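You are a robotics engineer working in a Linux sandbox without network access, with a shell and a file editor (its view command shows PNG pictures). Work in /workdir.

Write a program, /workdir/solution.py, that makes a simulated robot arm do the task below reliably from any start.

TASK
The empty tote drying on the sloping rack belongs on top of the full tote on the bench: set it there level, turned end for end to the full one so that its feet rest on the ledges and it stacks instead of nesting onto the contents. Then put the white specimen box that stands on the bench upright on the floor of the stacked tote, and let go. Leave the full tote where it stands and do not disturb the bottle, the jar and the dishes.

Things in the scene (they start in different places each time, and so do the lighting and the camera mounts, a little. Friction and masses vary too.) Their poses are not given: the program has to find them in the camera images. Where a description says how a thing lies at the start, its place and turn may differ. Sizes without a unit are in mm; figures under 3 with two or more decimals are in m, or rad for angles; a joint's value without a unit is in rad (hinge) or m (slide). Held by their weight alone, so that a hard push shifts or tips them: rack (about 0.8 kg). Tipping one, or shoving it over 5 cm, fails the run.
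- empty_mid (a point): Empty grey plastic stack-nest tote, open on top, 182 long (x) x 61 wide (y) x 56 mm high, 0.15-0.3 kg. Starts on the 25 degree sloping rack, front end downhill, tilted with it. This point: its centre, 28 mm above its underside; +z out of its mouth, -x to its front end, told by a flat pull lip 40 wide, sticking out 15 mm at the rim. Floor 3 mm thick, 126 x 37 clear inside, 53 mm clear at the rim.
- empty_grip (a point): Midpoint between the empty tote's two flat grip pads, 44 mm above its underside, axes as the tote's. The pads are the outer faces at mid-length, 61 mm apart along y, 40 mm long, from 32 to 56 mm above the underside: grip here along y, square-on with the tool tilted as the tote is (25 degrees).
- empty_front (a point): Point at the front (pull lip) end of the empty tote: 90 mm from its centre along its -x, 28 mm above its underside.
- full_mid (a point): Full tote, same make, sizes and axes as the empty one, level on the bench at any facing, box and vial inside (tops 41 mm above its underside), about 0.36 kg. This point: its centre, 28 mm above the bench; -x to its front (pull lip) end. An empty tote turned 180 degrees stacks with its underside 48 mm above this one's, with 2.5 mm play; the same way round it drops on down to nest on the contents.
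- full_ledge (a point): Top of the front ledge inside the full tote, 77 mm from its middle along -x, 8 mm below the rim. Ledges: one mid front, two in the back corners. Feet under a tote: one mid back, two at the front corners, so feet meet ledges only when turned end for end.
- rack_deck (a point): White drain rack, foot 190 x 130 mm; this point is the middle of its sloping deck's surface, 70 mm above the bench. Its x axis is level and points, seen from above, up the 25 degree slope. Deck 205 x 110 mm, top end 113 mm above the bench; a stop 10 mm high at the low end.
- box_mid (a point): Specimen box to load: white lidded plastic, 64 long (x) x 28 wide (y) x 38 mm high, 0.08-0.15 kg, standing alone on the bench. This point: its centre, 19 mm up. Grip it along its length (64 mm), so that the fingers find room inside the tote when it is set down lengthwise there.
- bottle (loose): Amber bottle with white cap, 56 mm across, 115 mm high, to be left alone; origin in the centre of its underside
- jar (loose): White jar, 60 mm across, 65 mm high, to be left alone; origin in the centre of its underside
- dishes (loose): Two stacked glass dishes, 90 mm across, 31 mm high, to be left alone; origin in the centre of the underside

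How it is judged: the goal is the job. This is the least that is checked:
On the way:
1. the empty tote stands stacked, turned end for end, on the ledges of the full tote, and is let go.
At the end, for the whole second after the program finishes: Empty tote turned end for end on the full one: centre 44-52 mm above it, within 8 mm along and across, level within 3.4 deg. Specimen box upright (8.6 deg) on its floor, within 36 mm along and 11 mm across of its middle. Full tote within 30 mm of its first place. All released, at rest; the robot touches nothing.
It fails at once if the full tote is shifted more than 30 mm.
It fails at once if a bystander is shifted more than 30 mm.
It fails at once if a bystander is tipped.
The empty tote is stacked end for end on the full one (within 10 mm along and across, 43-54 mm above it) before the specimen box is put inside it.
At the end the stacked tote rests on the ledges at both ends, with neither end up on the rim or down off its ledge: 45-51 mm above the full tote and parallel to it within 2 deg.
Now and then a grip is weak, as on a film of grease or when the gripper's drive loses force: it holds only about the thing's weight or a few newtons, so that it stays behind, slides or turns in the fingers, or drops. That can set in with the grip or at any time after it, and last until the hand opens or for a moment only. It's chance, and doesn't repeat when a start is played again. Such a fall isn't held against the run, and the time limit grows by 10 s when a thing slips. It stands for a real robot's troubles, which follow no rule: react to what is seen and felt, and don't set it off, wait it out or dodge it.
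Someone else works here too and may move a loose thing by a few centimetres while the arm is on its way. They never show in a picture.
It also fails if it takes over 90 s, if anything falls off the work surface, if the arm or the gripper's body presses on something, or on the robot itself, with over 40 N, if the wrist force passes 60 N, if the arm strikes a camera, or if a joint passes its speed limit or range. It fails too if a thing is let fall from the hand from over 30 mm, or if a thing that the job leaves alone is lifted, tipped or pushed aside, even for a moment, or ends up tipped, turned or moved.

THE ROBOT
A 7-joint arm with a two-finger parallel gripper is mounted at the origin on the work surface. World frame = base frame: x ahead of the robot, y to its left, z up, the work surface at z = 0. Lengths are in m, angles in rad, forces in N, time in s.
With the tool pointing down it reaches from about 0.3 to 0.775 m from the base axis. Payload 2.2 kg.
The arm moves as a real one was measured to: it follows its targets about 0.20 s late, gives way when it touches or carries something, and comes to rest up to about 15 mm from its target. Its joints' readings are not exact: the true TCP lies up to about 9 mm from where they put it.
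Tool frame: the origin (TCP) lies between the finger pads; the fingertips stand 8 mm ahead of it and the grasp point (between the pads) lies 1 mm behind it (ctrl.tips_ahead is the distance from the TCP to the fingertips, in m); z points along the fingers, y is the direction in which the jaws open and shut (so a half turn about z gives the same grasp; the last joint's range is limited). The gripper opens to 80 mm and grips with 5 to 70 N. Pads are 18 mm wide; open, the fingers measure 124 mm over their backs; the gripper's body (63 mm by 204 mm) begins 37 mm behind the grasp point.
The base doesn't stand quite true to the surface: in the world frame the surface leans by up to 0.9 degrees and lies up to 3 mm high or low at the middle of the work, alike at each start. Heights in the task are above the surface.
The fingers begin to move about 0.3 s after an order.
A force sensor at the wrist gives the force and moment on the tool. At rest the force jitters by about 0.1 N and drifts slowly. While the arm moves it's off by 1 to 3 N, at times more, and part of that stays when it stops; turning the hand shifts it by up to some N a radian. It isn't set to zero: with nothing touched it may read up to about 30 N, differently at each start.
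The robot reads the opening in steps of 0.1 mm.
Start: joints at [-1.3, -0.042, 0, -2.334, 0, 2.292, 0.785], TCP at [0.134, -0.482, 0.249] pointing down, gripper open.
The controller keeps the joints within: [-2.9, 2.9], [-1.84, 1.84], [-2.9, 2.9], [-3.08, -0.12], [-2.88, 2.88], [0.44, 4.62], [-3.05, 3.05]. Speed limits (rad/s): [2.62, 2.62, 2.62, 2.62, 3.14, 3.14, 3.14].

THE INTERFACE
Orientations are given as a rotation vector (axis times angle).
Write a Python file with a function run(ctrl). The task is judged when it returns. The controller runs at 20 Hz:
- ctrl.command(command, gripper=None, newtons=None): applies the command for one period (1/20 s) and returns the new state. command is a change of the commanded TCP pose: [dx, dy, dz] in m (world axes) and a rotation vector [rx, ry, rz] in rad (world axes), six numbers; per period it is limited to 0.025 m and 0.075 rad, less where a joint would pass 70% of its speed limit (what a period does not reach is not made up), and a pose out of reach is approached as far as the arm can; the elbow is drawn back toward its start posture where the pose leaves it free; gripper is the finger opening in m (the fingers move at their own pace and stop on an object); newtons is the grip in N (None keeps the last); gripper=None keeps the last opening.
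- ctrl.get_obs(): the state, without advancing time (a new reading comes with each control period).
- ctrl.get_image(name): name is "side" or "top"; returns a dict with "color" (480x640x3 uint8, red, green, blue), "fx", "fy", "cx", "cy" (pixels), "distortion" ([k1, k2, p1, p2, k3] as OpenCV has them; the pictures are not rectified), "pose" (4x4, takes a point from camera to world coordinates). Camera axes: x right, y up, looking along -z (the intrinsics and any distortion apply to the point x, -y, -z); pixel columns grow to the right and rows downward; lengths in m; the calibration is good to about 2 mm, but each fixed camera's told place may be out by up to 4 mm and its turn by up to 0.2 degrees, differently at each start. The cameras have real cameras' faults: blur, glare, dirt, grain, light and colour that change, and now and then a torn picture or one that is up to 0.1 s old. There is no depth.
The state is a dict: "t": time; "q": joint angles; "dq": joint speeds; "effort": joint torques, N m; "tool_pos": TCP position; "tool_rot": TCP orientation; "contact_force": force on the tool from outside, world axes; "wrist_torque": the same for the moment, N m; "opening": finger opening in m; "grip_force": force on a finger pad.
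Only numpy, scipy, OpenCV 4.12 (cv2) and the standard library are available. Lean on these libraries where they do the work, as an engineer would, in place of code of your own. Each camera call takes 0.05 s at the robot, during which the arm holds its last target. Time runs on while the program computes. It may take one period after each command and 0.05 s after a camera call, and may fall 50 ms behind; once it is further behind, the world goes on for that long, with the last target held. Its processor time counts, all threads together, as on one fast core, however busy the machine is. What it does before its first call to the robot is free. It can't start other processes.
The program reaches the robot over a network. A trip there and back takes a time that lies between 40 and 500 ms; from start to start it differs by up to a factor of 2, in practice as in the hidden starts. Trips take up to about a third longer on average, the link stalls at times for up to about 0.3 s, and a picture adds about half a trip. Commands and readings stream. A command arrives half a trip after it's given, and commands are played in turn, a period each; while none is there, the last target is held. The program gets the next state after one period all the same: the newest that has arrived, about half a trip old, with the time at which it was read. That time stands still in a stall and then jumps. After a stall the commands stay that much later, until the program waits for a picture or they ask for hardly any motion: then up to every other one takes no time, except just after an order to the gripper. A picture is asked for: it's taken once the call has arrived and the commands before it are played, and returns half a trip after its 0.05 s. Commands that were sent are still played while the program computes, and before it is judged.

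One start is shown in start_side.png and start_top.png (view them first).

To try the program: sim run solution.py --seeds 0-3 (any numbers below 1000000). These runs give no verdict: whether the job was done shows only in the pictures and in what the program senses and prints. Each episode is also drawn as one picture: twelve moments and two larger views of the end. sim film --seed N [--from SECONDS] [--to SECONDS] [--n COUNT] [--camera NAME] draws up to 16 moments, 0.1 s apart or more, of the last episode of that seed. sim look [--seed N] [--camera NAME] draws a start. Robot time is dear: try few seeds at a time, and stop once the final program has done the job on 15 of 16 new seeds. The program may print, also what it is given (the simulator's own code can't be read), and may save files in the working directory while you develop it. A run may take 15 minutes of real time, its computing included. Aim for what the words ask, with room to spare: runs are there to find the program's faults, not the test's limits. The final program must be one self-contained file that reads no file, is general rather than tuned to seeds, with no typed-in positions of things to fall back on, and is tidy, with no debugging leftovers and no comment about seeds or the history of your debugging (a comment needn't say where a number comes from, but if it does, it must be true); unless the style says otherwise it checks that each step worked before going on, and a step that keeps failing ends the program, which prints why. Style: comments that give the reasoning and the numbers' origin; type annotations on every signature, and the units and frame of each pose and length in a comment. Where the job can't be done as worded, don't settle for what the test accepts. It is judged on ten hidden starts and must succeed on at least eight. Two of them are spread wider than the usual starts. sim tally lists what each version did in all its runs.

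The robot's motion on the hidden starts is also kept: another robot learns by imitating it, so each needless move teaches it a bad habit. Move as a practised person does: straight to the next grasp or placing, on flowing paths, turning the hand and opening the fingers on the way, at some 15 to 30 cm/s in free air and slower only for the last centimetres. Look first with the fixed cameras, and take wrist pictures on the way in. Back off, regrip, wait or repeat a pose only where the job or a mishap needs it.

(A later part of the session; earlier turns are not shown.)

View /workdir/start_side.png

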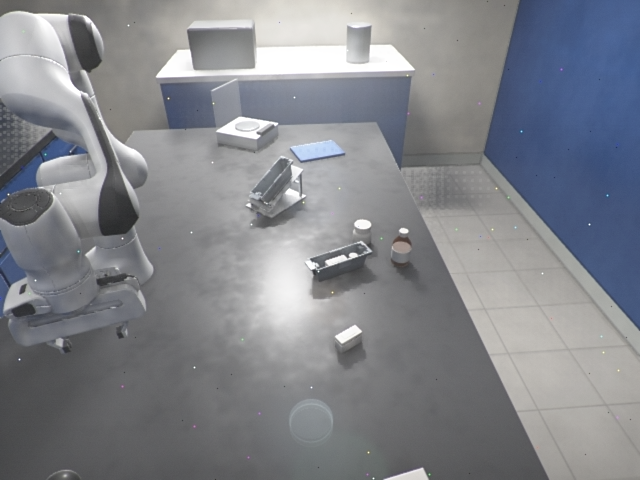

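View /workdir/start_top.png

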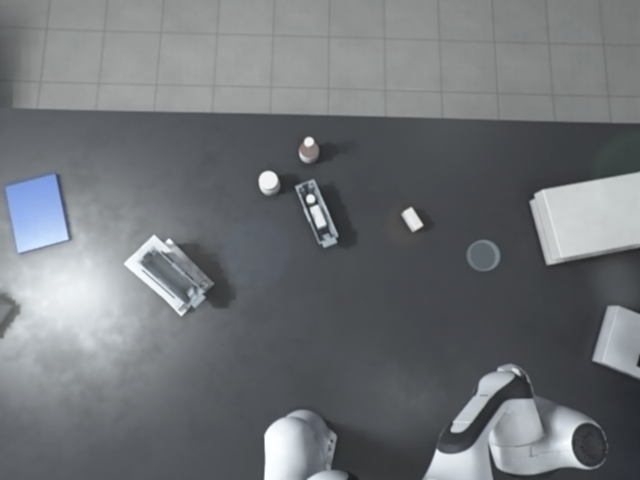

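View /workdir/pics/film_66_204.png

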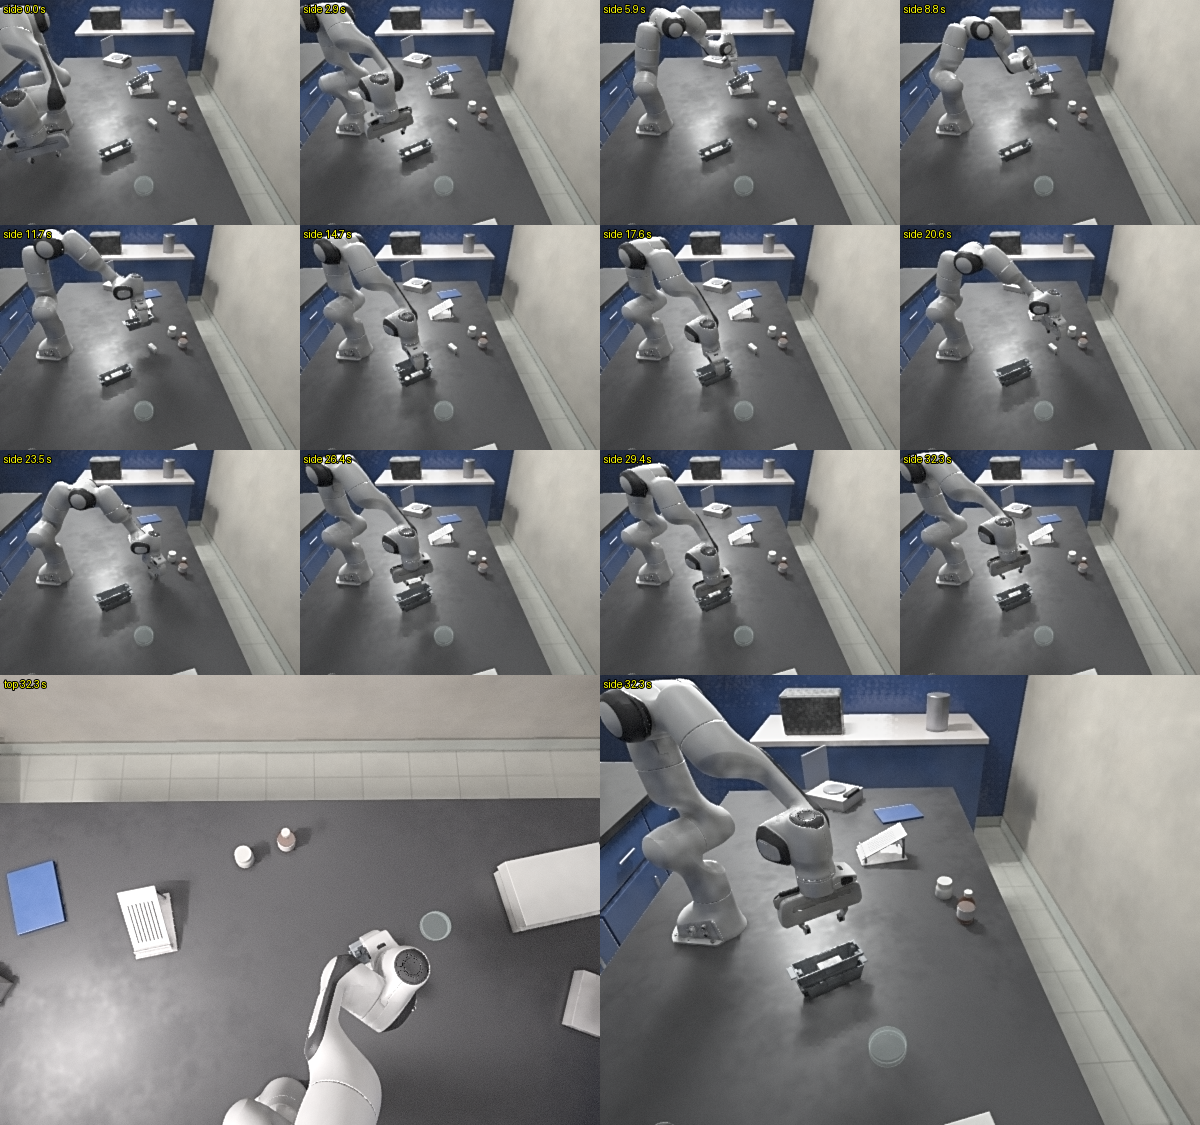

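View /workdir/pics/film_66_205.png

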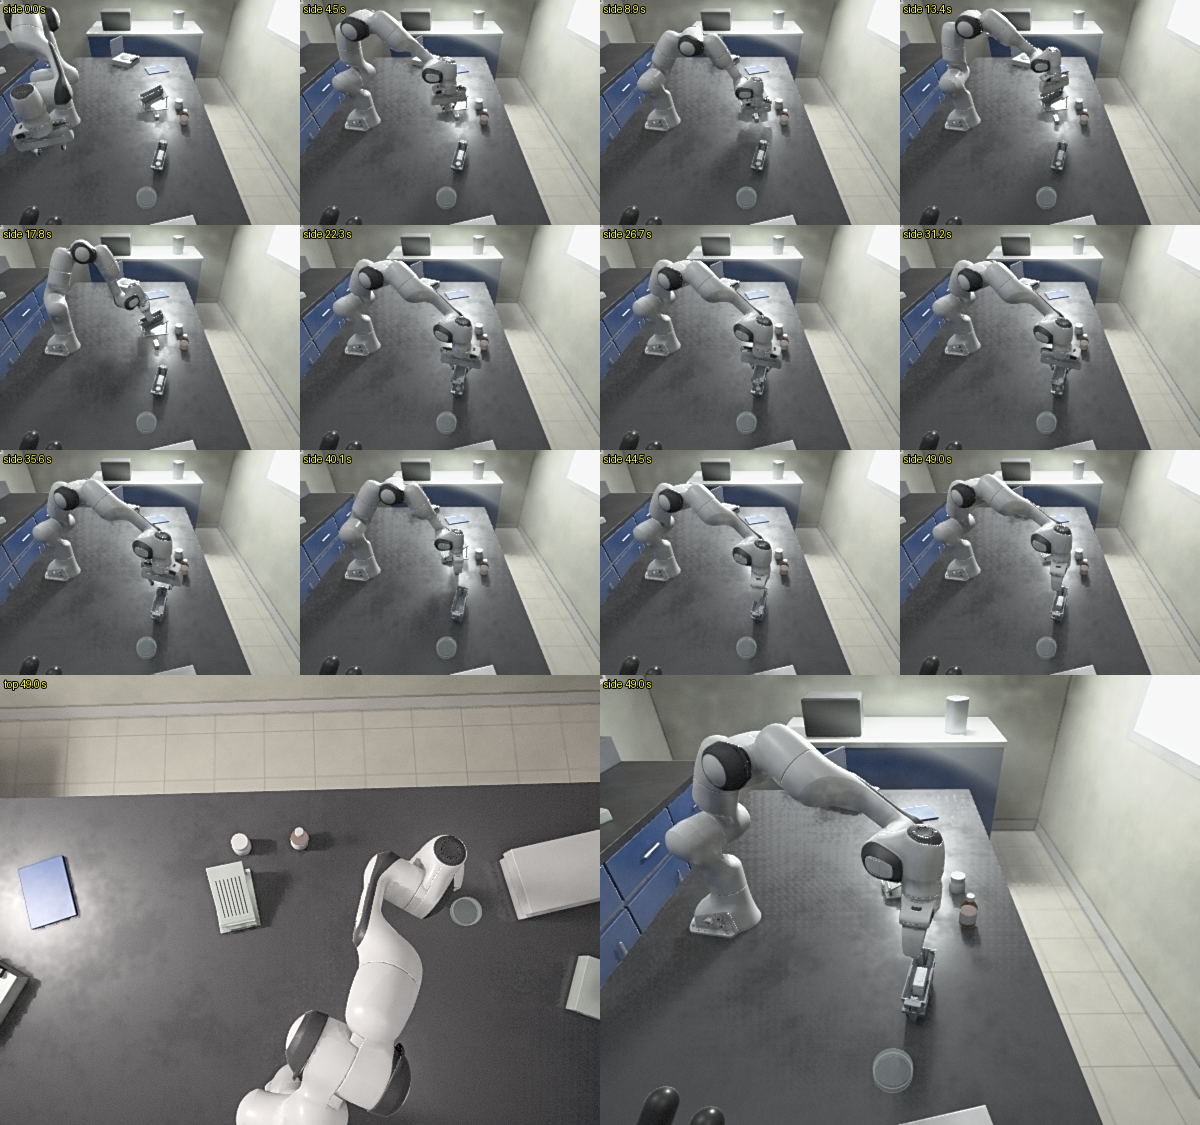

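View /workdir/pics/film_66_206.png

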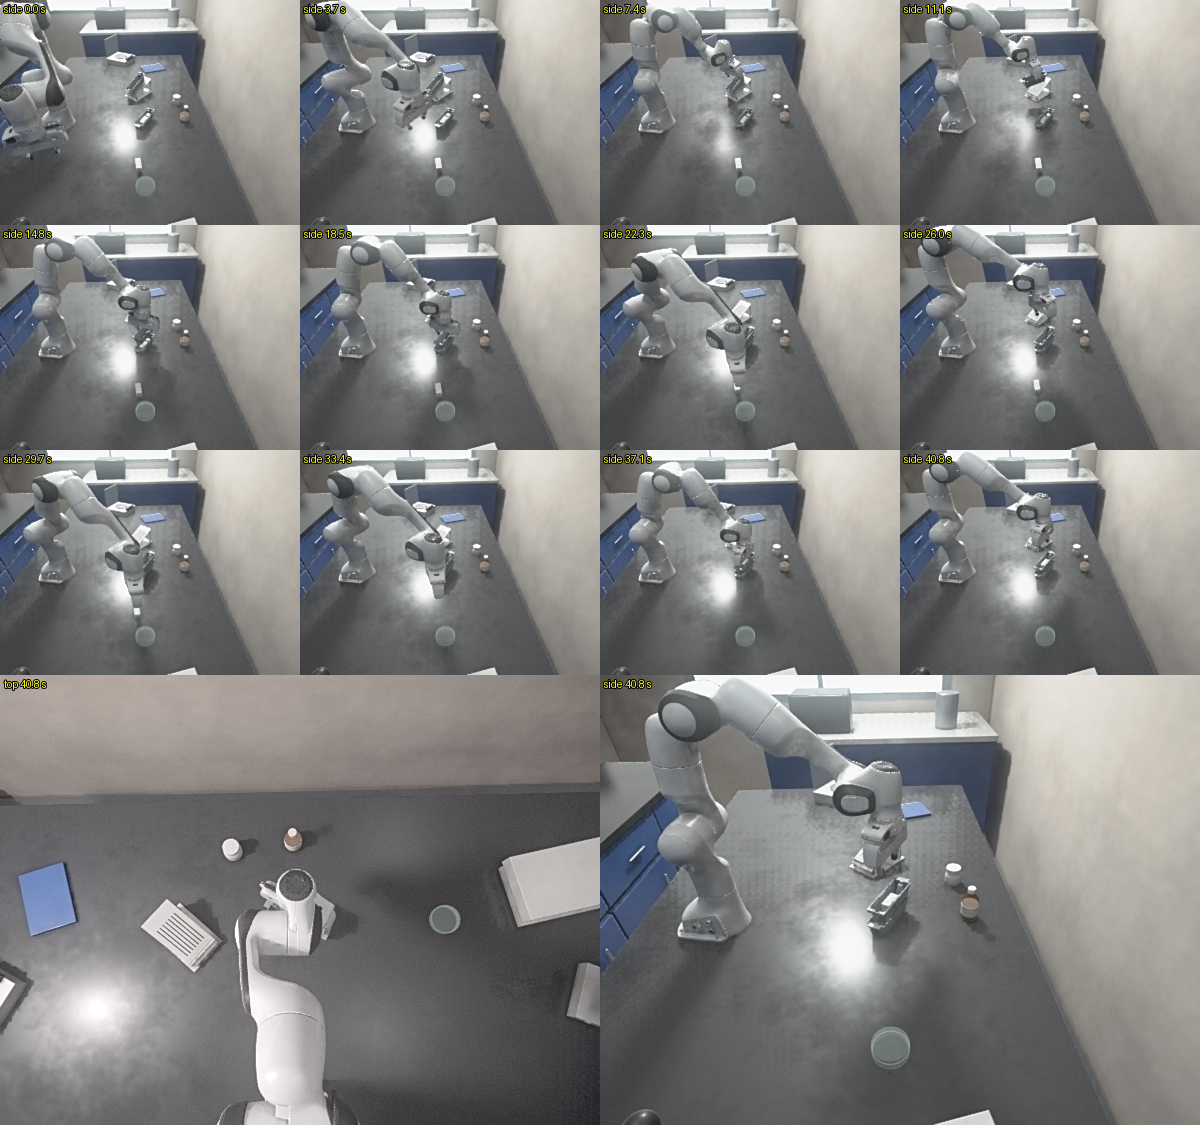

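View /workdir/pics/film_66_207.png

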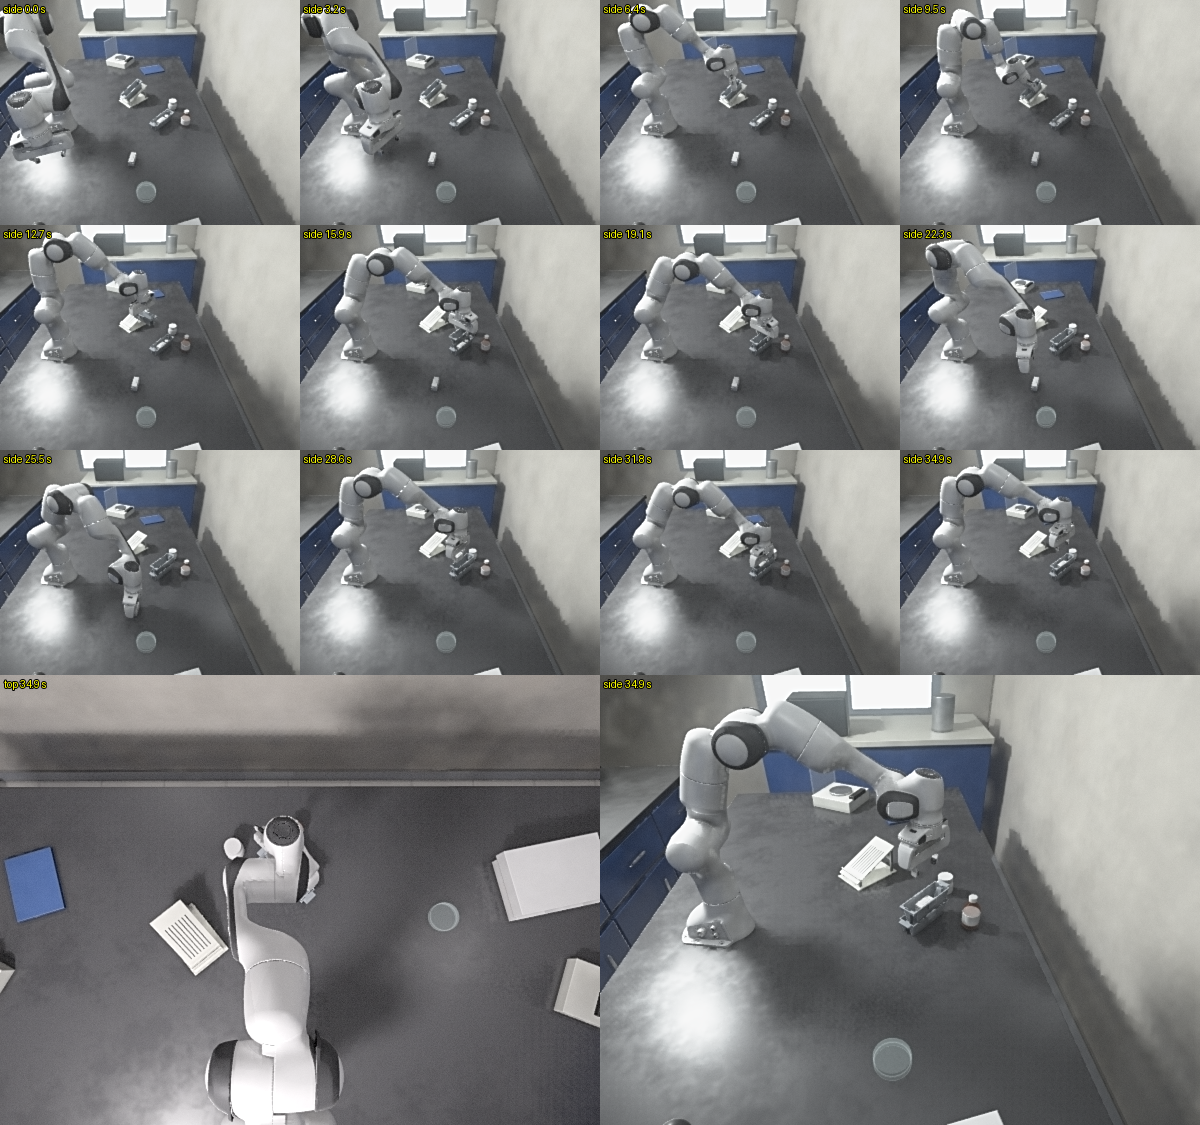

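```bash
cd /workdir && export OPENBLAS_NUM_THREADS=1 && sim run solution.py --seeds 208-211
```

```text
seed 208: ran (33.83 s, 1.85 s of it while the program computed)
  peaks (forces smoothed over 0.04 s; joint_speed as a share of its limit): {'wrist_N': 6.59, 'joint_speed': 0.46}
  printed:
     18.5 s  tote set down
     32.4 s  done: the totes are stacked and the box stands inside
seed 209: ran (33.04 s, 2.15 s of it while the program computed)
  peaks (forces smoothed over 0.04 s; joint_speed as a share of its limit): {'wrist_N': 7.37, 'joint_speed': 0.51}
  printed:
     19.0 s  tote set down
     31.6 s  done: the totes are stacked and the box stands inside
seed 210: ran (29.47 s, 2.33 s of it while the program computed)
  peaks (forces smoothed over 0.04 s; joint_speed as a share of its limit): {'wrist_N': 5.29, 'joint_speed': 0.38}; upsets: ['box was moved 23 mm at 16.8 s']
  printed:
     15.2 s  tote set down
     18.3 s  the box has moved
     28.1 s  done: the totes are stacked and the box stands inside
seed 211: ran (30.17 s, 1.97 s of it while the program computed)
  peaks (forces smoothed over 0.04 s; joint_speed as a share of its limit): {'wrist_N': 5.01, 'joint_speed': 0.4}; upsets: ['box was moved 22 mm at 5.0 s']
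  printed:
     15.6 s  tote set down
     18.9 s  the box has moved
     28.8 s  done: the totes are stacked and the box stands inside
seed 208 drawn, picture: /workdir/pics/film_70_208.png
seed 209 drawn, picture: /workdir/pics/film_70_209.png
seed 210 drawn, picture: /workdir/pics/film_70_210.png
seed 211 drawn, picture: /workdir/pics/film_70_211.png
4 run
```

```bash
cd /workdir && export OPENBLAS_NUM_THREADS=1 && sim run solution.py --seeds 212-215
```

```text
seed 212: ran (46.54 s, 2.46 s of it while the program computed)
  peaks (forces smoothed over 0.04 s; joint_speed as a share of its limit): {'wrist_N': 6.47, 'joint_speed': 0.47}
  printed:
      0.7 s  no room for the hand at the box: shifting it
     23.5 s  tote set down
     30.0 s  the box slipped from the fingers
     30.0 s  looking for the box again
     45.1 s  done: the totes are stacked and the box stands inside
seed 213: ran (53.12 s, 3.43 s of it while the program computed)
  peaks (forces smoothed over 0.04 s; joint_speed as a share of its limit): {'wrist_N': 7.89, 'joint_speed': 0.44}
  printed:
      0.7 s  no room for the hand at the box: shifting it
      6.5 s  the fingers met something on the way to the box
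      6.5 s  looking for the box again
      9.7 s  no room for the hand at the box: shifting it
     14.2 s  missed the box: the fingers stopped 80 mm apart
     14.2 s  looking for the box again
     17.5 s  no room for the hand at the box: shifting it
     39.7 s  tote set down
     51.7 s  done: the totes are stacked and the box stands inside
seed 214: ran (46.83 s, 4.81 s of it while the program computed)
  peaks (forces smoothed over 0.04 s; joint_speed as a share of its limit): {'wrist_N': 5.04, 'joint_speed': 0.46}; upsets: ['box was moved 24 mm at 3.3 s']
  printed:
      0.4 s  no room for the hand at the box: shifting it
      4.8 s  the box has moved
     17.6 s  the tote slipped from the fingers
     17.6 s  looking for the empty again
     33.6 s  tote set down
     45.5 s  done: the totes are stacked and the box stands inside
seed 215: ran (30.53 s, 1.81 s of it while the program computed)
  peaks (forces smoothed over 0.04 s; joint_speed as a share of its limit): {'wrist_N': 4.21, 'joint_speed': 0.5}; upsets: ['box was moved 25 mm at 3.9 s']
  printed:
     16.5 s  tote set down
     19.4 s  the box has moved
     29.2 s  done: the totes are stacked and the box stands inside
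seed 212 drawn, picture: /workdir/pics/film_74_212.png
seed 213 drawn, picture: /workdir/pics/film_74_213.png
seed 214 drawn, picture: /workdir/pics/film_74_214.png
seed 215 drawn, picture: /workdir/pics/film_74_215.png
4 run
```

View /workdir/pics/film_74_212.png

View /workdir/pics/film_74_213.png

View /workdir/pics/film_74_214.png

```bash
cd /workdir && sim film --seed 213 --from 4.5 --to 16 --n 16 --camera side; sim tally | tail -4
```

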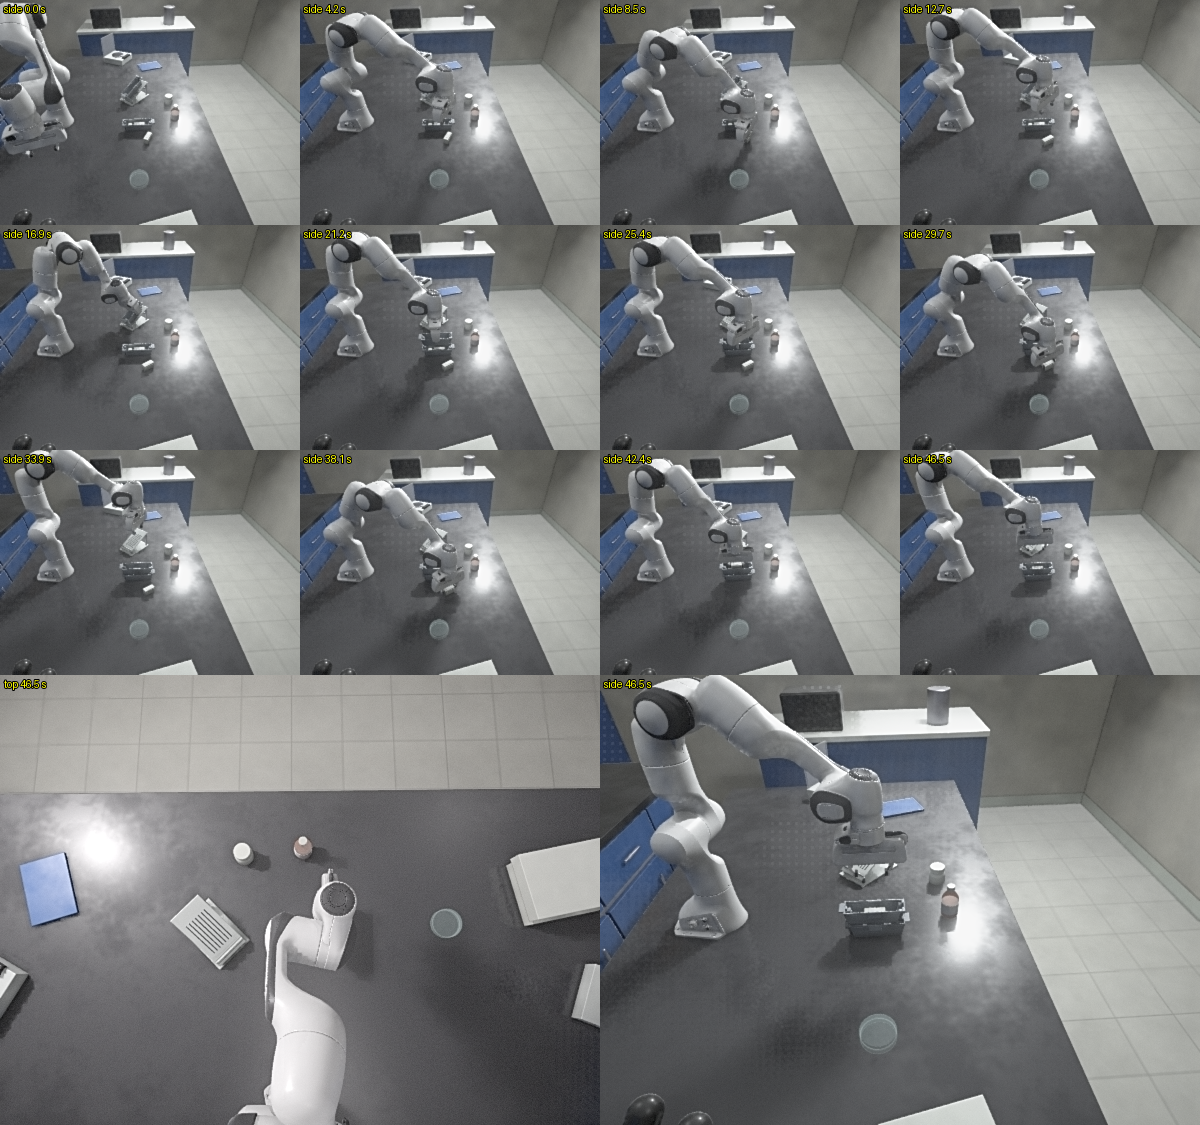

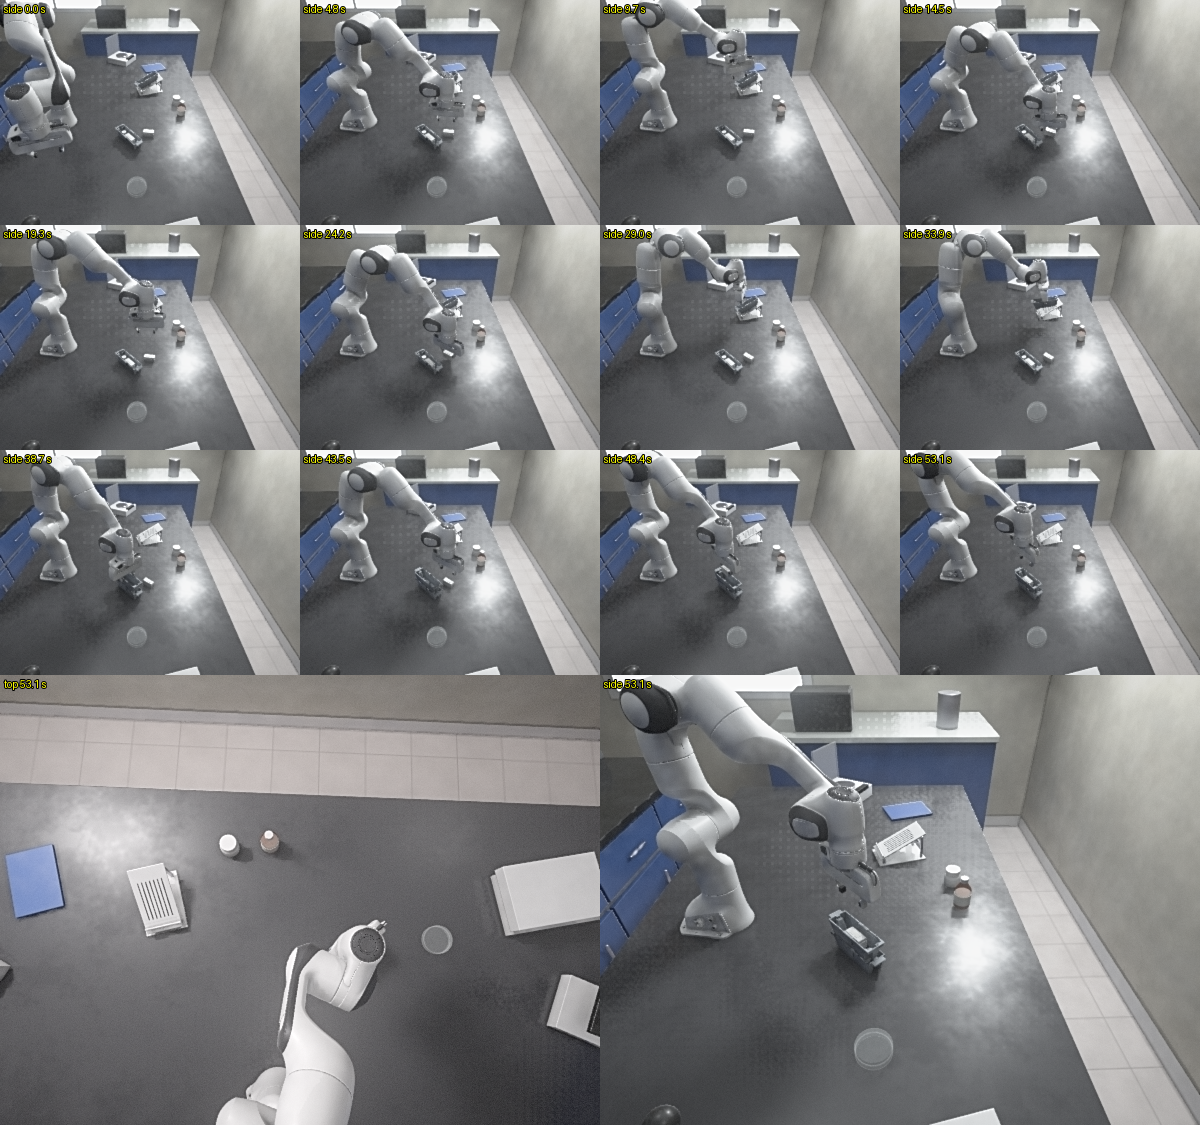

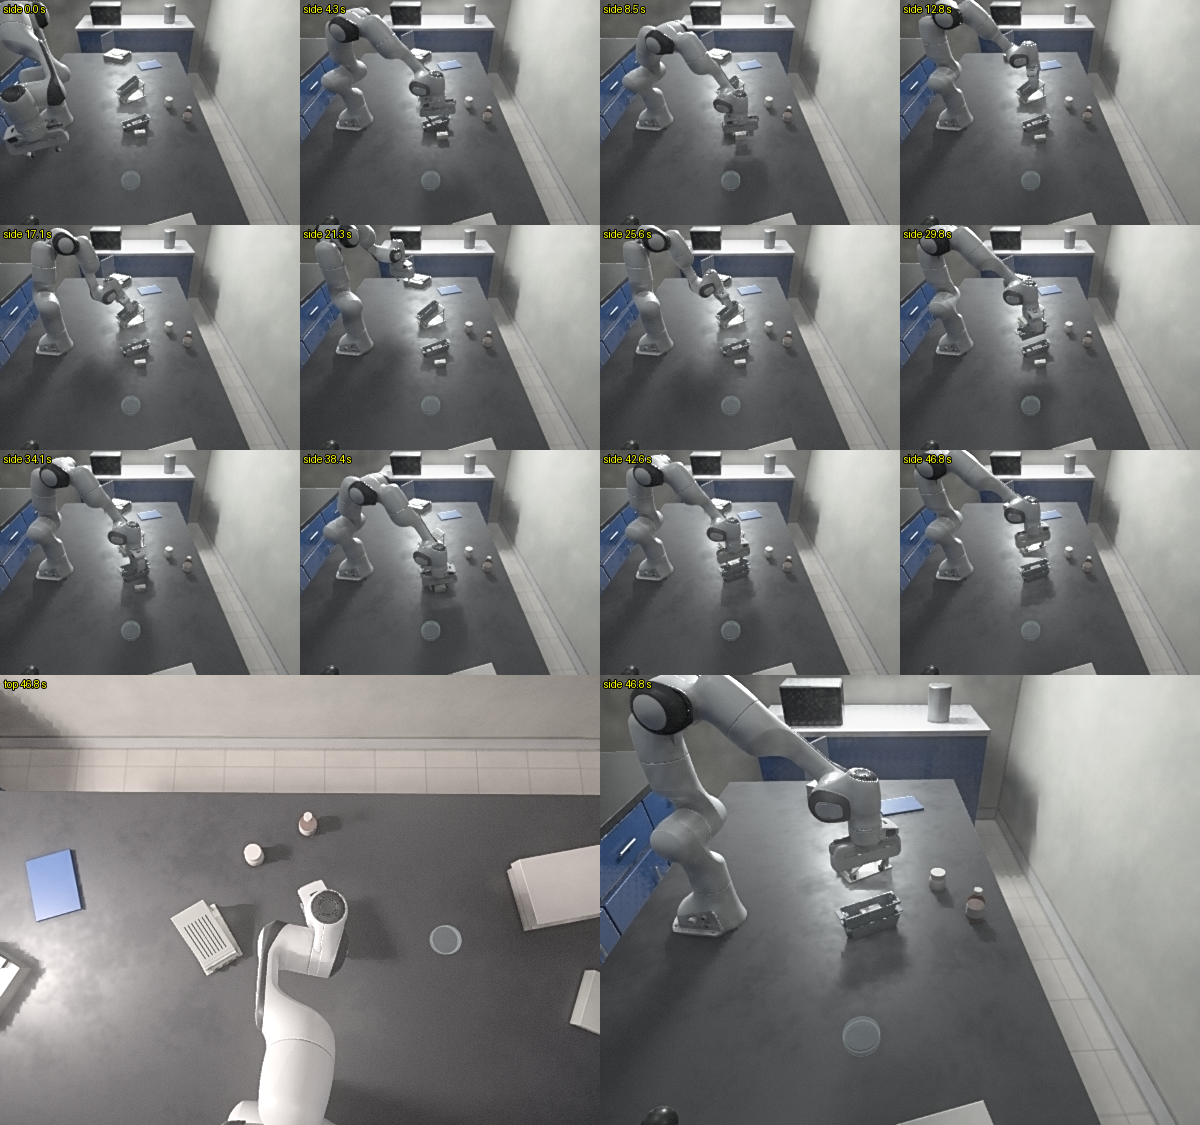

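```text
picture: /workdir/pics/part_1_213.png
version 16, dev.py: 1 runs, on seeds 2; peak wrist force 8 N, highest fall 0 mm, largest shift of a thing to be left alone 0 mm
version 17, solution.py: 4 runs, on seeds 100-103; peak wrist force 12 N, highest fall 0 mm, largest shift of a thing to be left alone 2 mm
version 18, dev.py: 2 runs, on seeds 100,103; peak wrist force 12 N, highest fall 0 mm, largest shift of a thing to be left alone 1 mm
version 19, solution.py as it stands: 16 runs, on seeds 200-215; peak wrist force 8 N, highest fall 2 mm, largest shift of a thing to be left alone 2 mm
```

```bash
cd /workdir && python3 -c "
import cv2,glob,numpy as np
C={200:(883,945),201:(890,945),202:(872,918),203:(897,943),204:(827,968),205:(918,982),206:(888,903),207:(925,908),212:(874,915),213:(857,940),214:(869,913)}
ims=[]
for s in (208,209,210,211,215):
    im=cv2.imread(sorted(glob.glob(f'pics/film_*_{s}.png'))[-1])
    a=im[675:,600:].copy(); cv2.putText(a,str(s),(500,30),0,1,(0,255,255),2); ims.append(a)
ims.append(np.zeros_like(ims[0]))
cv2.imwrite('pics/ends_a.png',np.vstack([np.hstack(ims[:3]),np.hstack(ims[3:])]))
t=[]
for s,(x,y) in C.items():
    im=cv2.imread(sorted(glob.glob(f'pics/film_*_{s}.png'))[-1])
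    a=cv2.resize(im[y-45:y+45,x-50:x+50],None,fx=4,fy=4,interpolation=cv2.INTER_CUBIC); a=cv2.convertScaleAbs(a,alpha=1.4); cv2.putText(a,str(s),(5,25),0,.8,(0,255,255),2); t.append(a)
t.append(np.zeros_like(t[0]))
cv2.imwrite('pics/ends_b.png',np.vstack([np.hstack(t[i:i+4]) for i in (0,4,8)]))
"
```

View /workdir/pics/part_1_213.png

View /workdir/pics/ends_a.png

View /workdir/pics/ends_b.png

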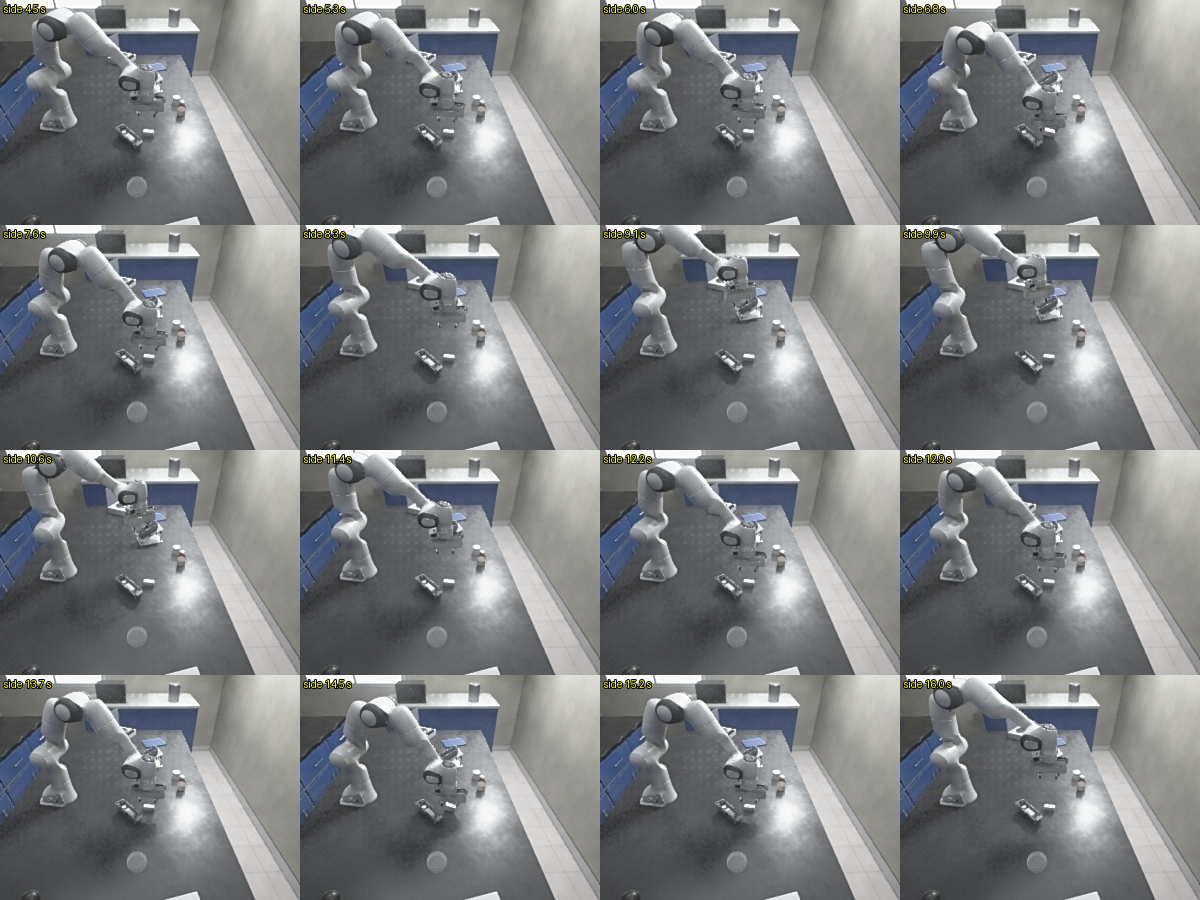

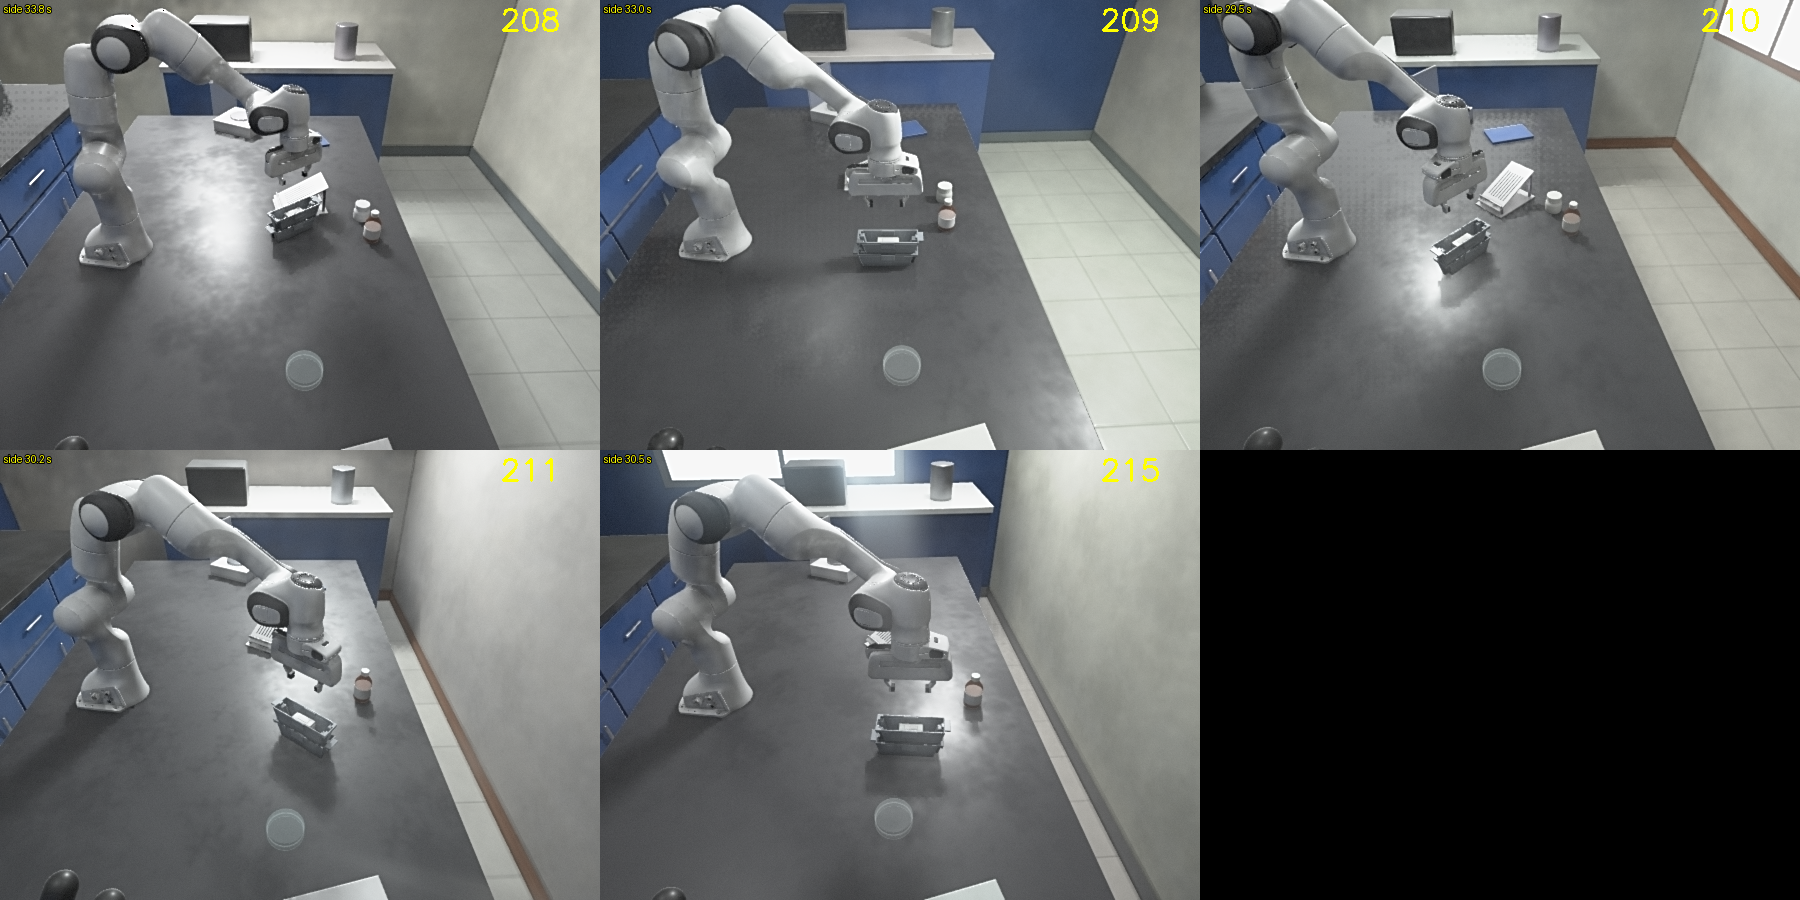

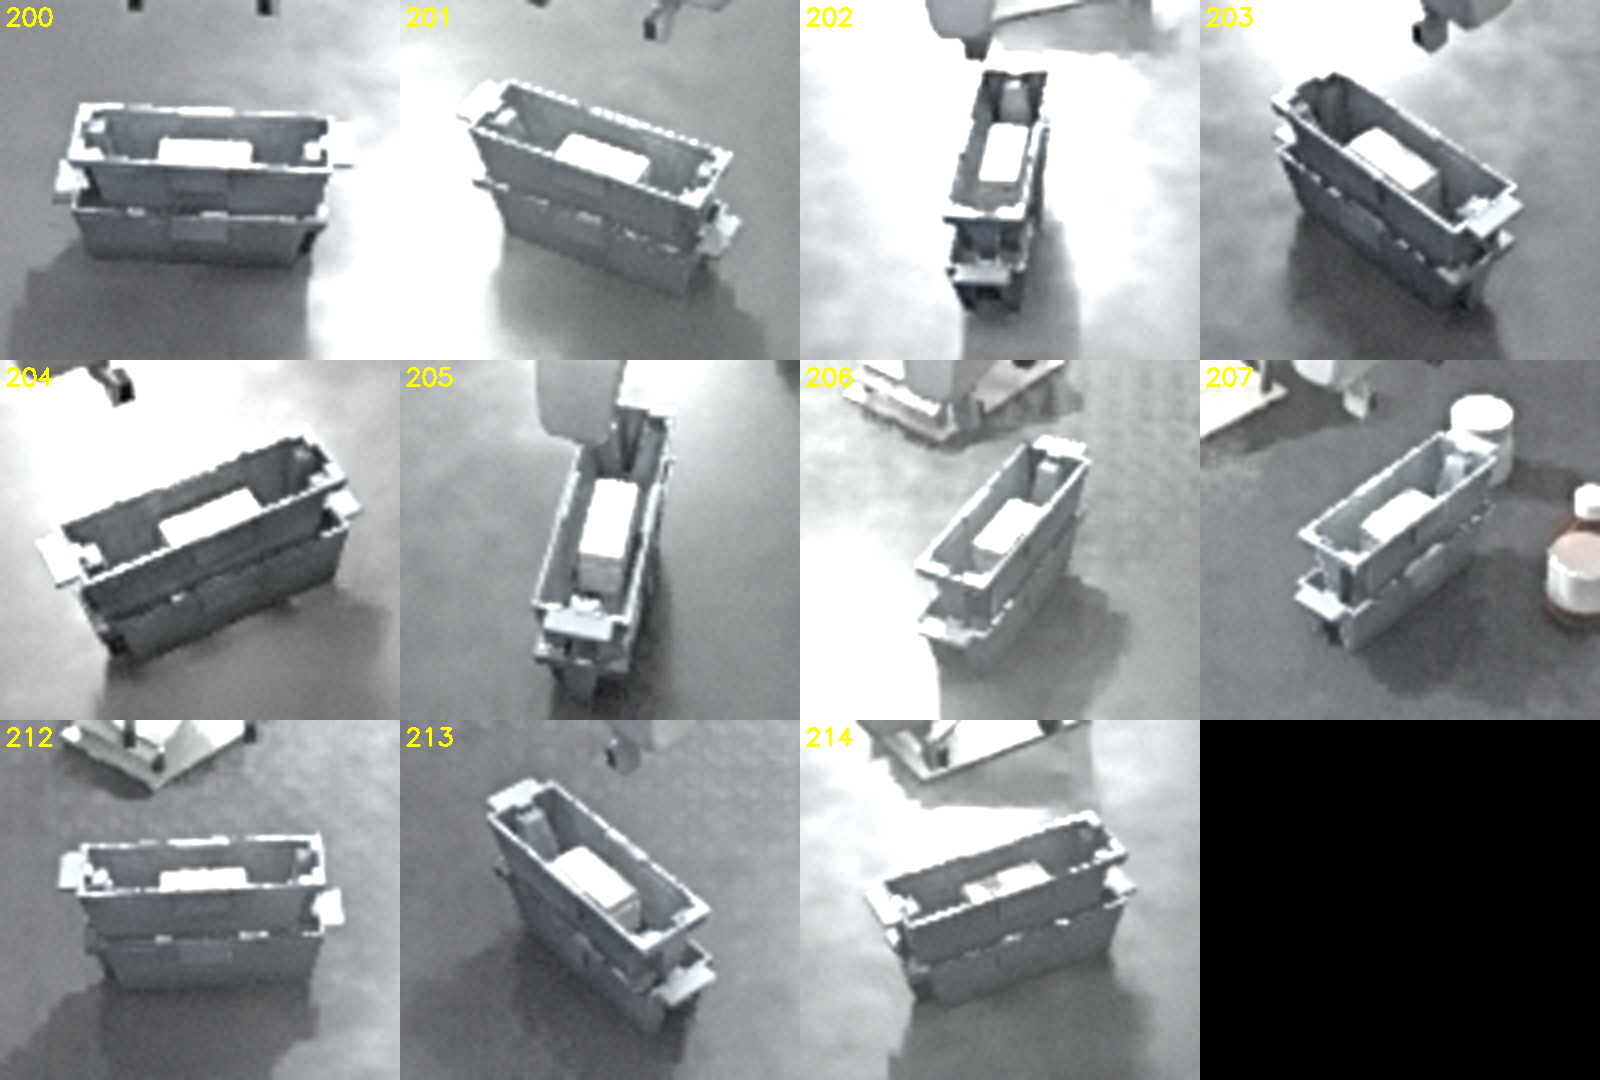

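```bash
cd /workdir && sim film --seed 213 --from 6.3 --to 7.2 --n 4 --camera side; sim film --seed 213 --from 13.8 --to 14.7 --n 4 --camera side; sim look --seed 213 --camera top; python3 -c "
import cv2,glob
for f in sorted(glob.glob('pics/part_*_213.png')): print(f, cv2.imread(f).shape)"; cat p1.py | head -60
```

```text
picture: /workdir/pics/part_2_213.png
picture: /workdir/pics/part_3_213.png
picture: /workdir/pics/look_3.png
pics/part_1_213.png (900, 1200, 3)
pics/part_2_213.png (900, 1200, 3)
pics/part_3_213.png (900, 1200, 3)
"""Stack the empty tote end for end on the full one, then load the specimen box into it.

The totes have 2.5 mm of play and a pixel covers nearly 3 mm, so poses are found by drawing a model of each
thing and shifting it until it matches the picture.  One Kalman filter holds the things and both cameras:
the held tote and the full one are then measured against each other, and the cameras' errors largely cancel.

Conventions: lengths in m, angles in rad, forces in N, times in s, in the world (base) frame, unless a comment
says otherwise.  A pose is a 4x4 matrix from a thing's own frame to the world.  A thing's own frame has the
task's axes and its origin in the middle of its underside.  A twist is a shift (m) and a rotation vector (rad)
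about the thing's origin, both in world axes.
"""
from __future__ import annotations

from copy import copy
from itertools import product
from typing import Any, Callable, NamedTuple, Sequence

import cv2
import numpy as np
from scipy.linalg import block_diag
from scipy.ndimage import maximum_filter1d, uniform_filter1d
from scipy.spatial import ConvexHull

Array = np.ndarray
Span = Sequence[float]  # (from, to)
cv2.setNumThreads(1)  # all threads count against the clock


class Failure(Exception):
    """A step keeps failing: the program ends and prints why."""


# ---------------------------------------------------------------- geometry


def pose(shift: Sequence[float] = (0, 0, 0), turn: Sequence[float] = (0, 0, 0)) -> Array:
    """Pose from a position (m) and a rotation vector (rad), both in the parent frame."""
    out = np.eye(4)
    out[:3, :3] = cv2.Rodrigues(np.array(turn, float))[0]
    out[:3, 3] = shift
    return out


def apply(frame: Array, points: Array) -> Array:
    """Take points from a pose's own frame to its parent frame (unit: that of the pose)."""
    return points @ frame[:3, :3].T + frame[:3, 3]


def nudge(frame: Array, twist: Array) -> Array:
    """A world pose moved by a twist."""
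    out = pose(frame[:3, 3] + twist[:3], twist[3:])
    out[:3, :3] = out[:3, :3] @ frame[:3, :3]
    return out


def between(start: Array, end: Array) -> Array:
    """The twist that takes one world pose to another."""
    turn = end[:3, :3] @ start[:3, :3].T
    axis = (turn - turn.T)[(2, 0, 1), (1, 2, 0)] / 2  # unlike cv2.Rodrigues, this keeps the tiniest turns
    angle = np.arctan2(np.linalg.norm(axis), (np.trace(turn) - 1) / 2)
```

```bash
cd /workdir && python3 -c "
import cv2,numpy as np
rows=[]
for n in (2,3):
    im=cv2.imread(f'pics/part_{n}_213.png'); r=[]
    for oy,ox in ((0,0),(0,600),(450,0),(450,600)):
        r.append(cv2.convertScaleAbs(cv2.resize(im[oy+205:oy+305,ox+225:ox+335],None,fx=4,fy=4,interpolation=cv2.INTER_CUBIC),alpha=1.3))
    rows.append(np.hstack(r))
cv2.imwrite('pics/z213.png',np.vstack(rows))"; grep -n -i "seed\|debug\|open(" solution.py; python3 -c "import ast;ast.parse(open('/workdir/solution.py').read())"; sim tally | tail -2
```

View /workdir/pics/z213.png

```text
1136:            self.open(0.08)
1152:    def open(self, opening: float) -> None:
1183:        self.open(opening)
version 18, dev.py: 2 runs, on seeds 100,103; peak wrist force 12 N, highest fall 0 mm, largest shift of a thing to be left alone 1 mm
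version 19, solution.py as it stands: 16 runs, on seeds 200-215; peak wrist force 8 N, highest fall 2 mm, largest shift of a thing to be left alone 2 mm
```

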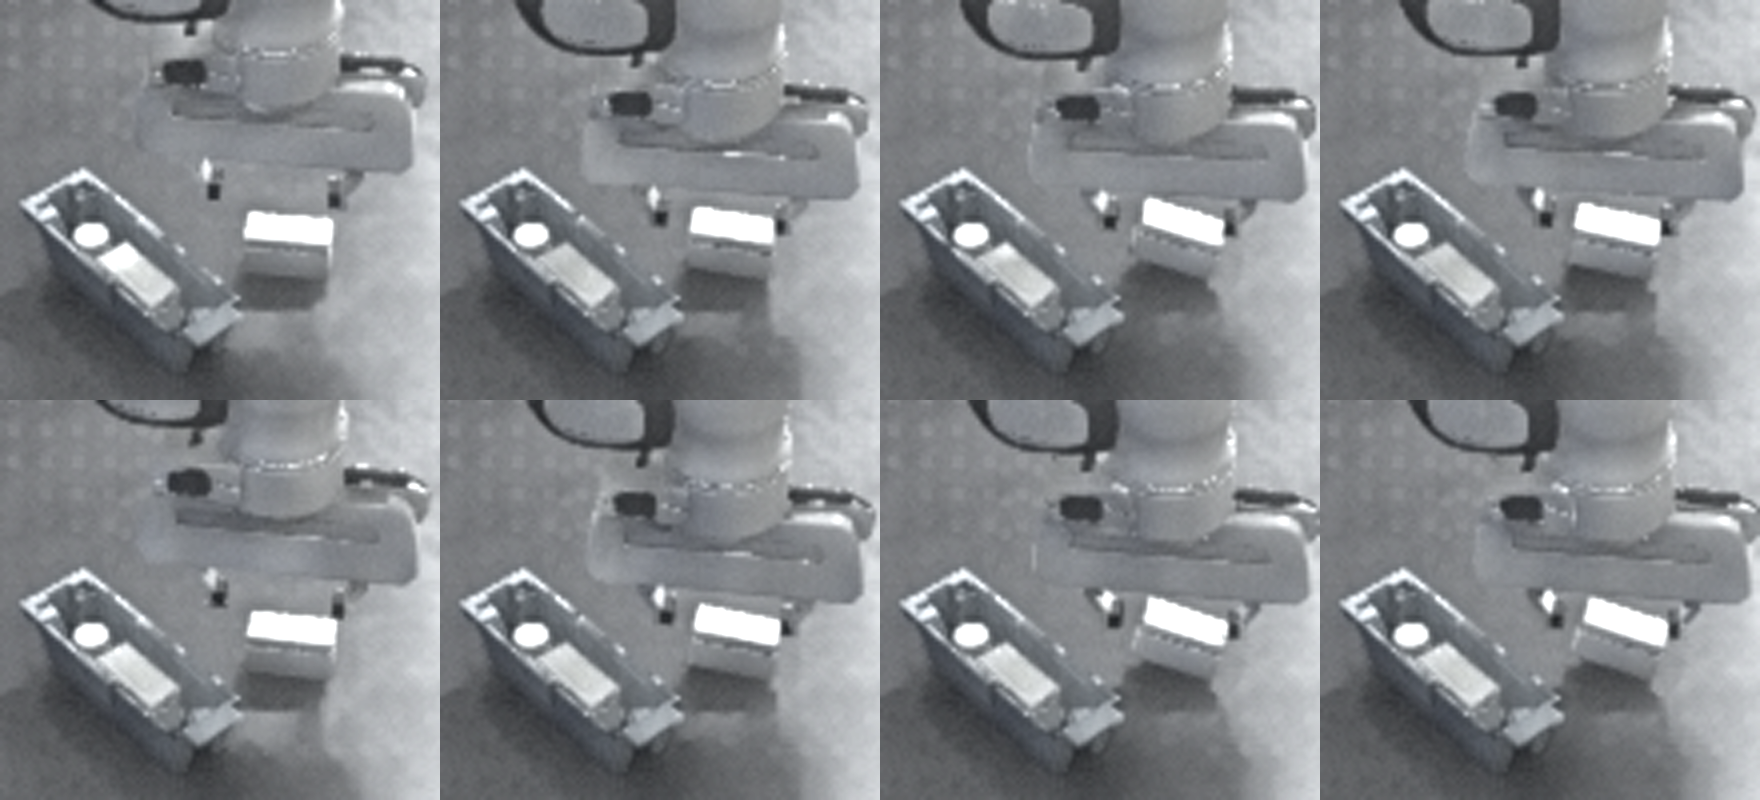

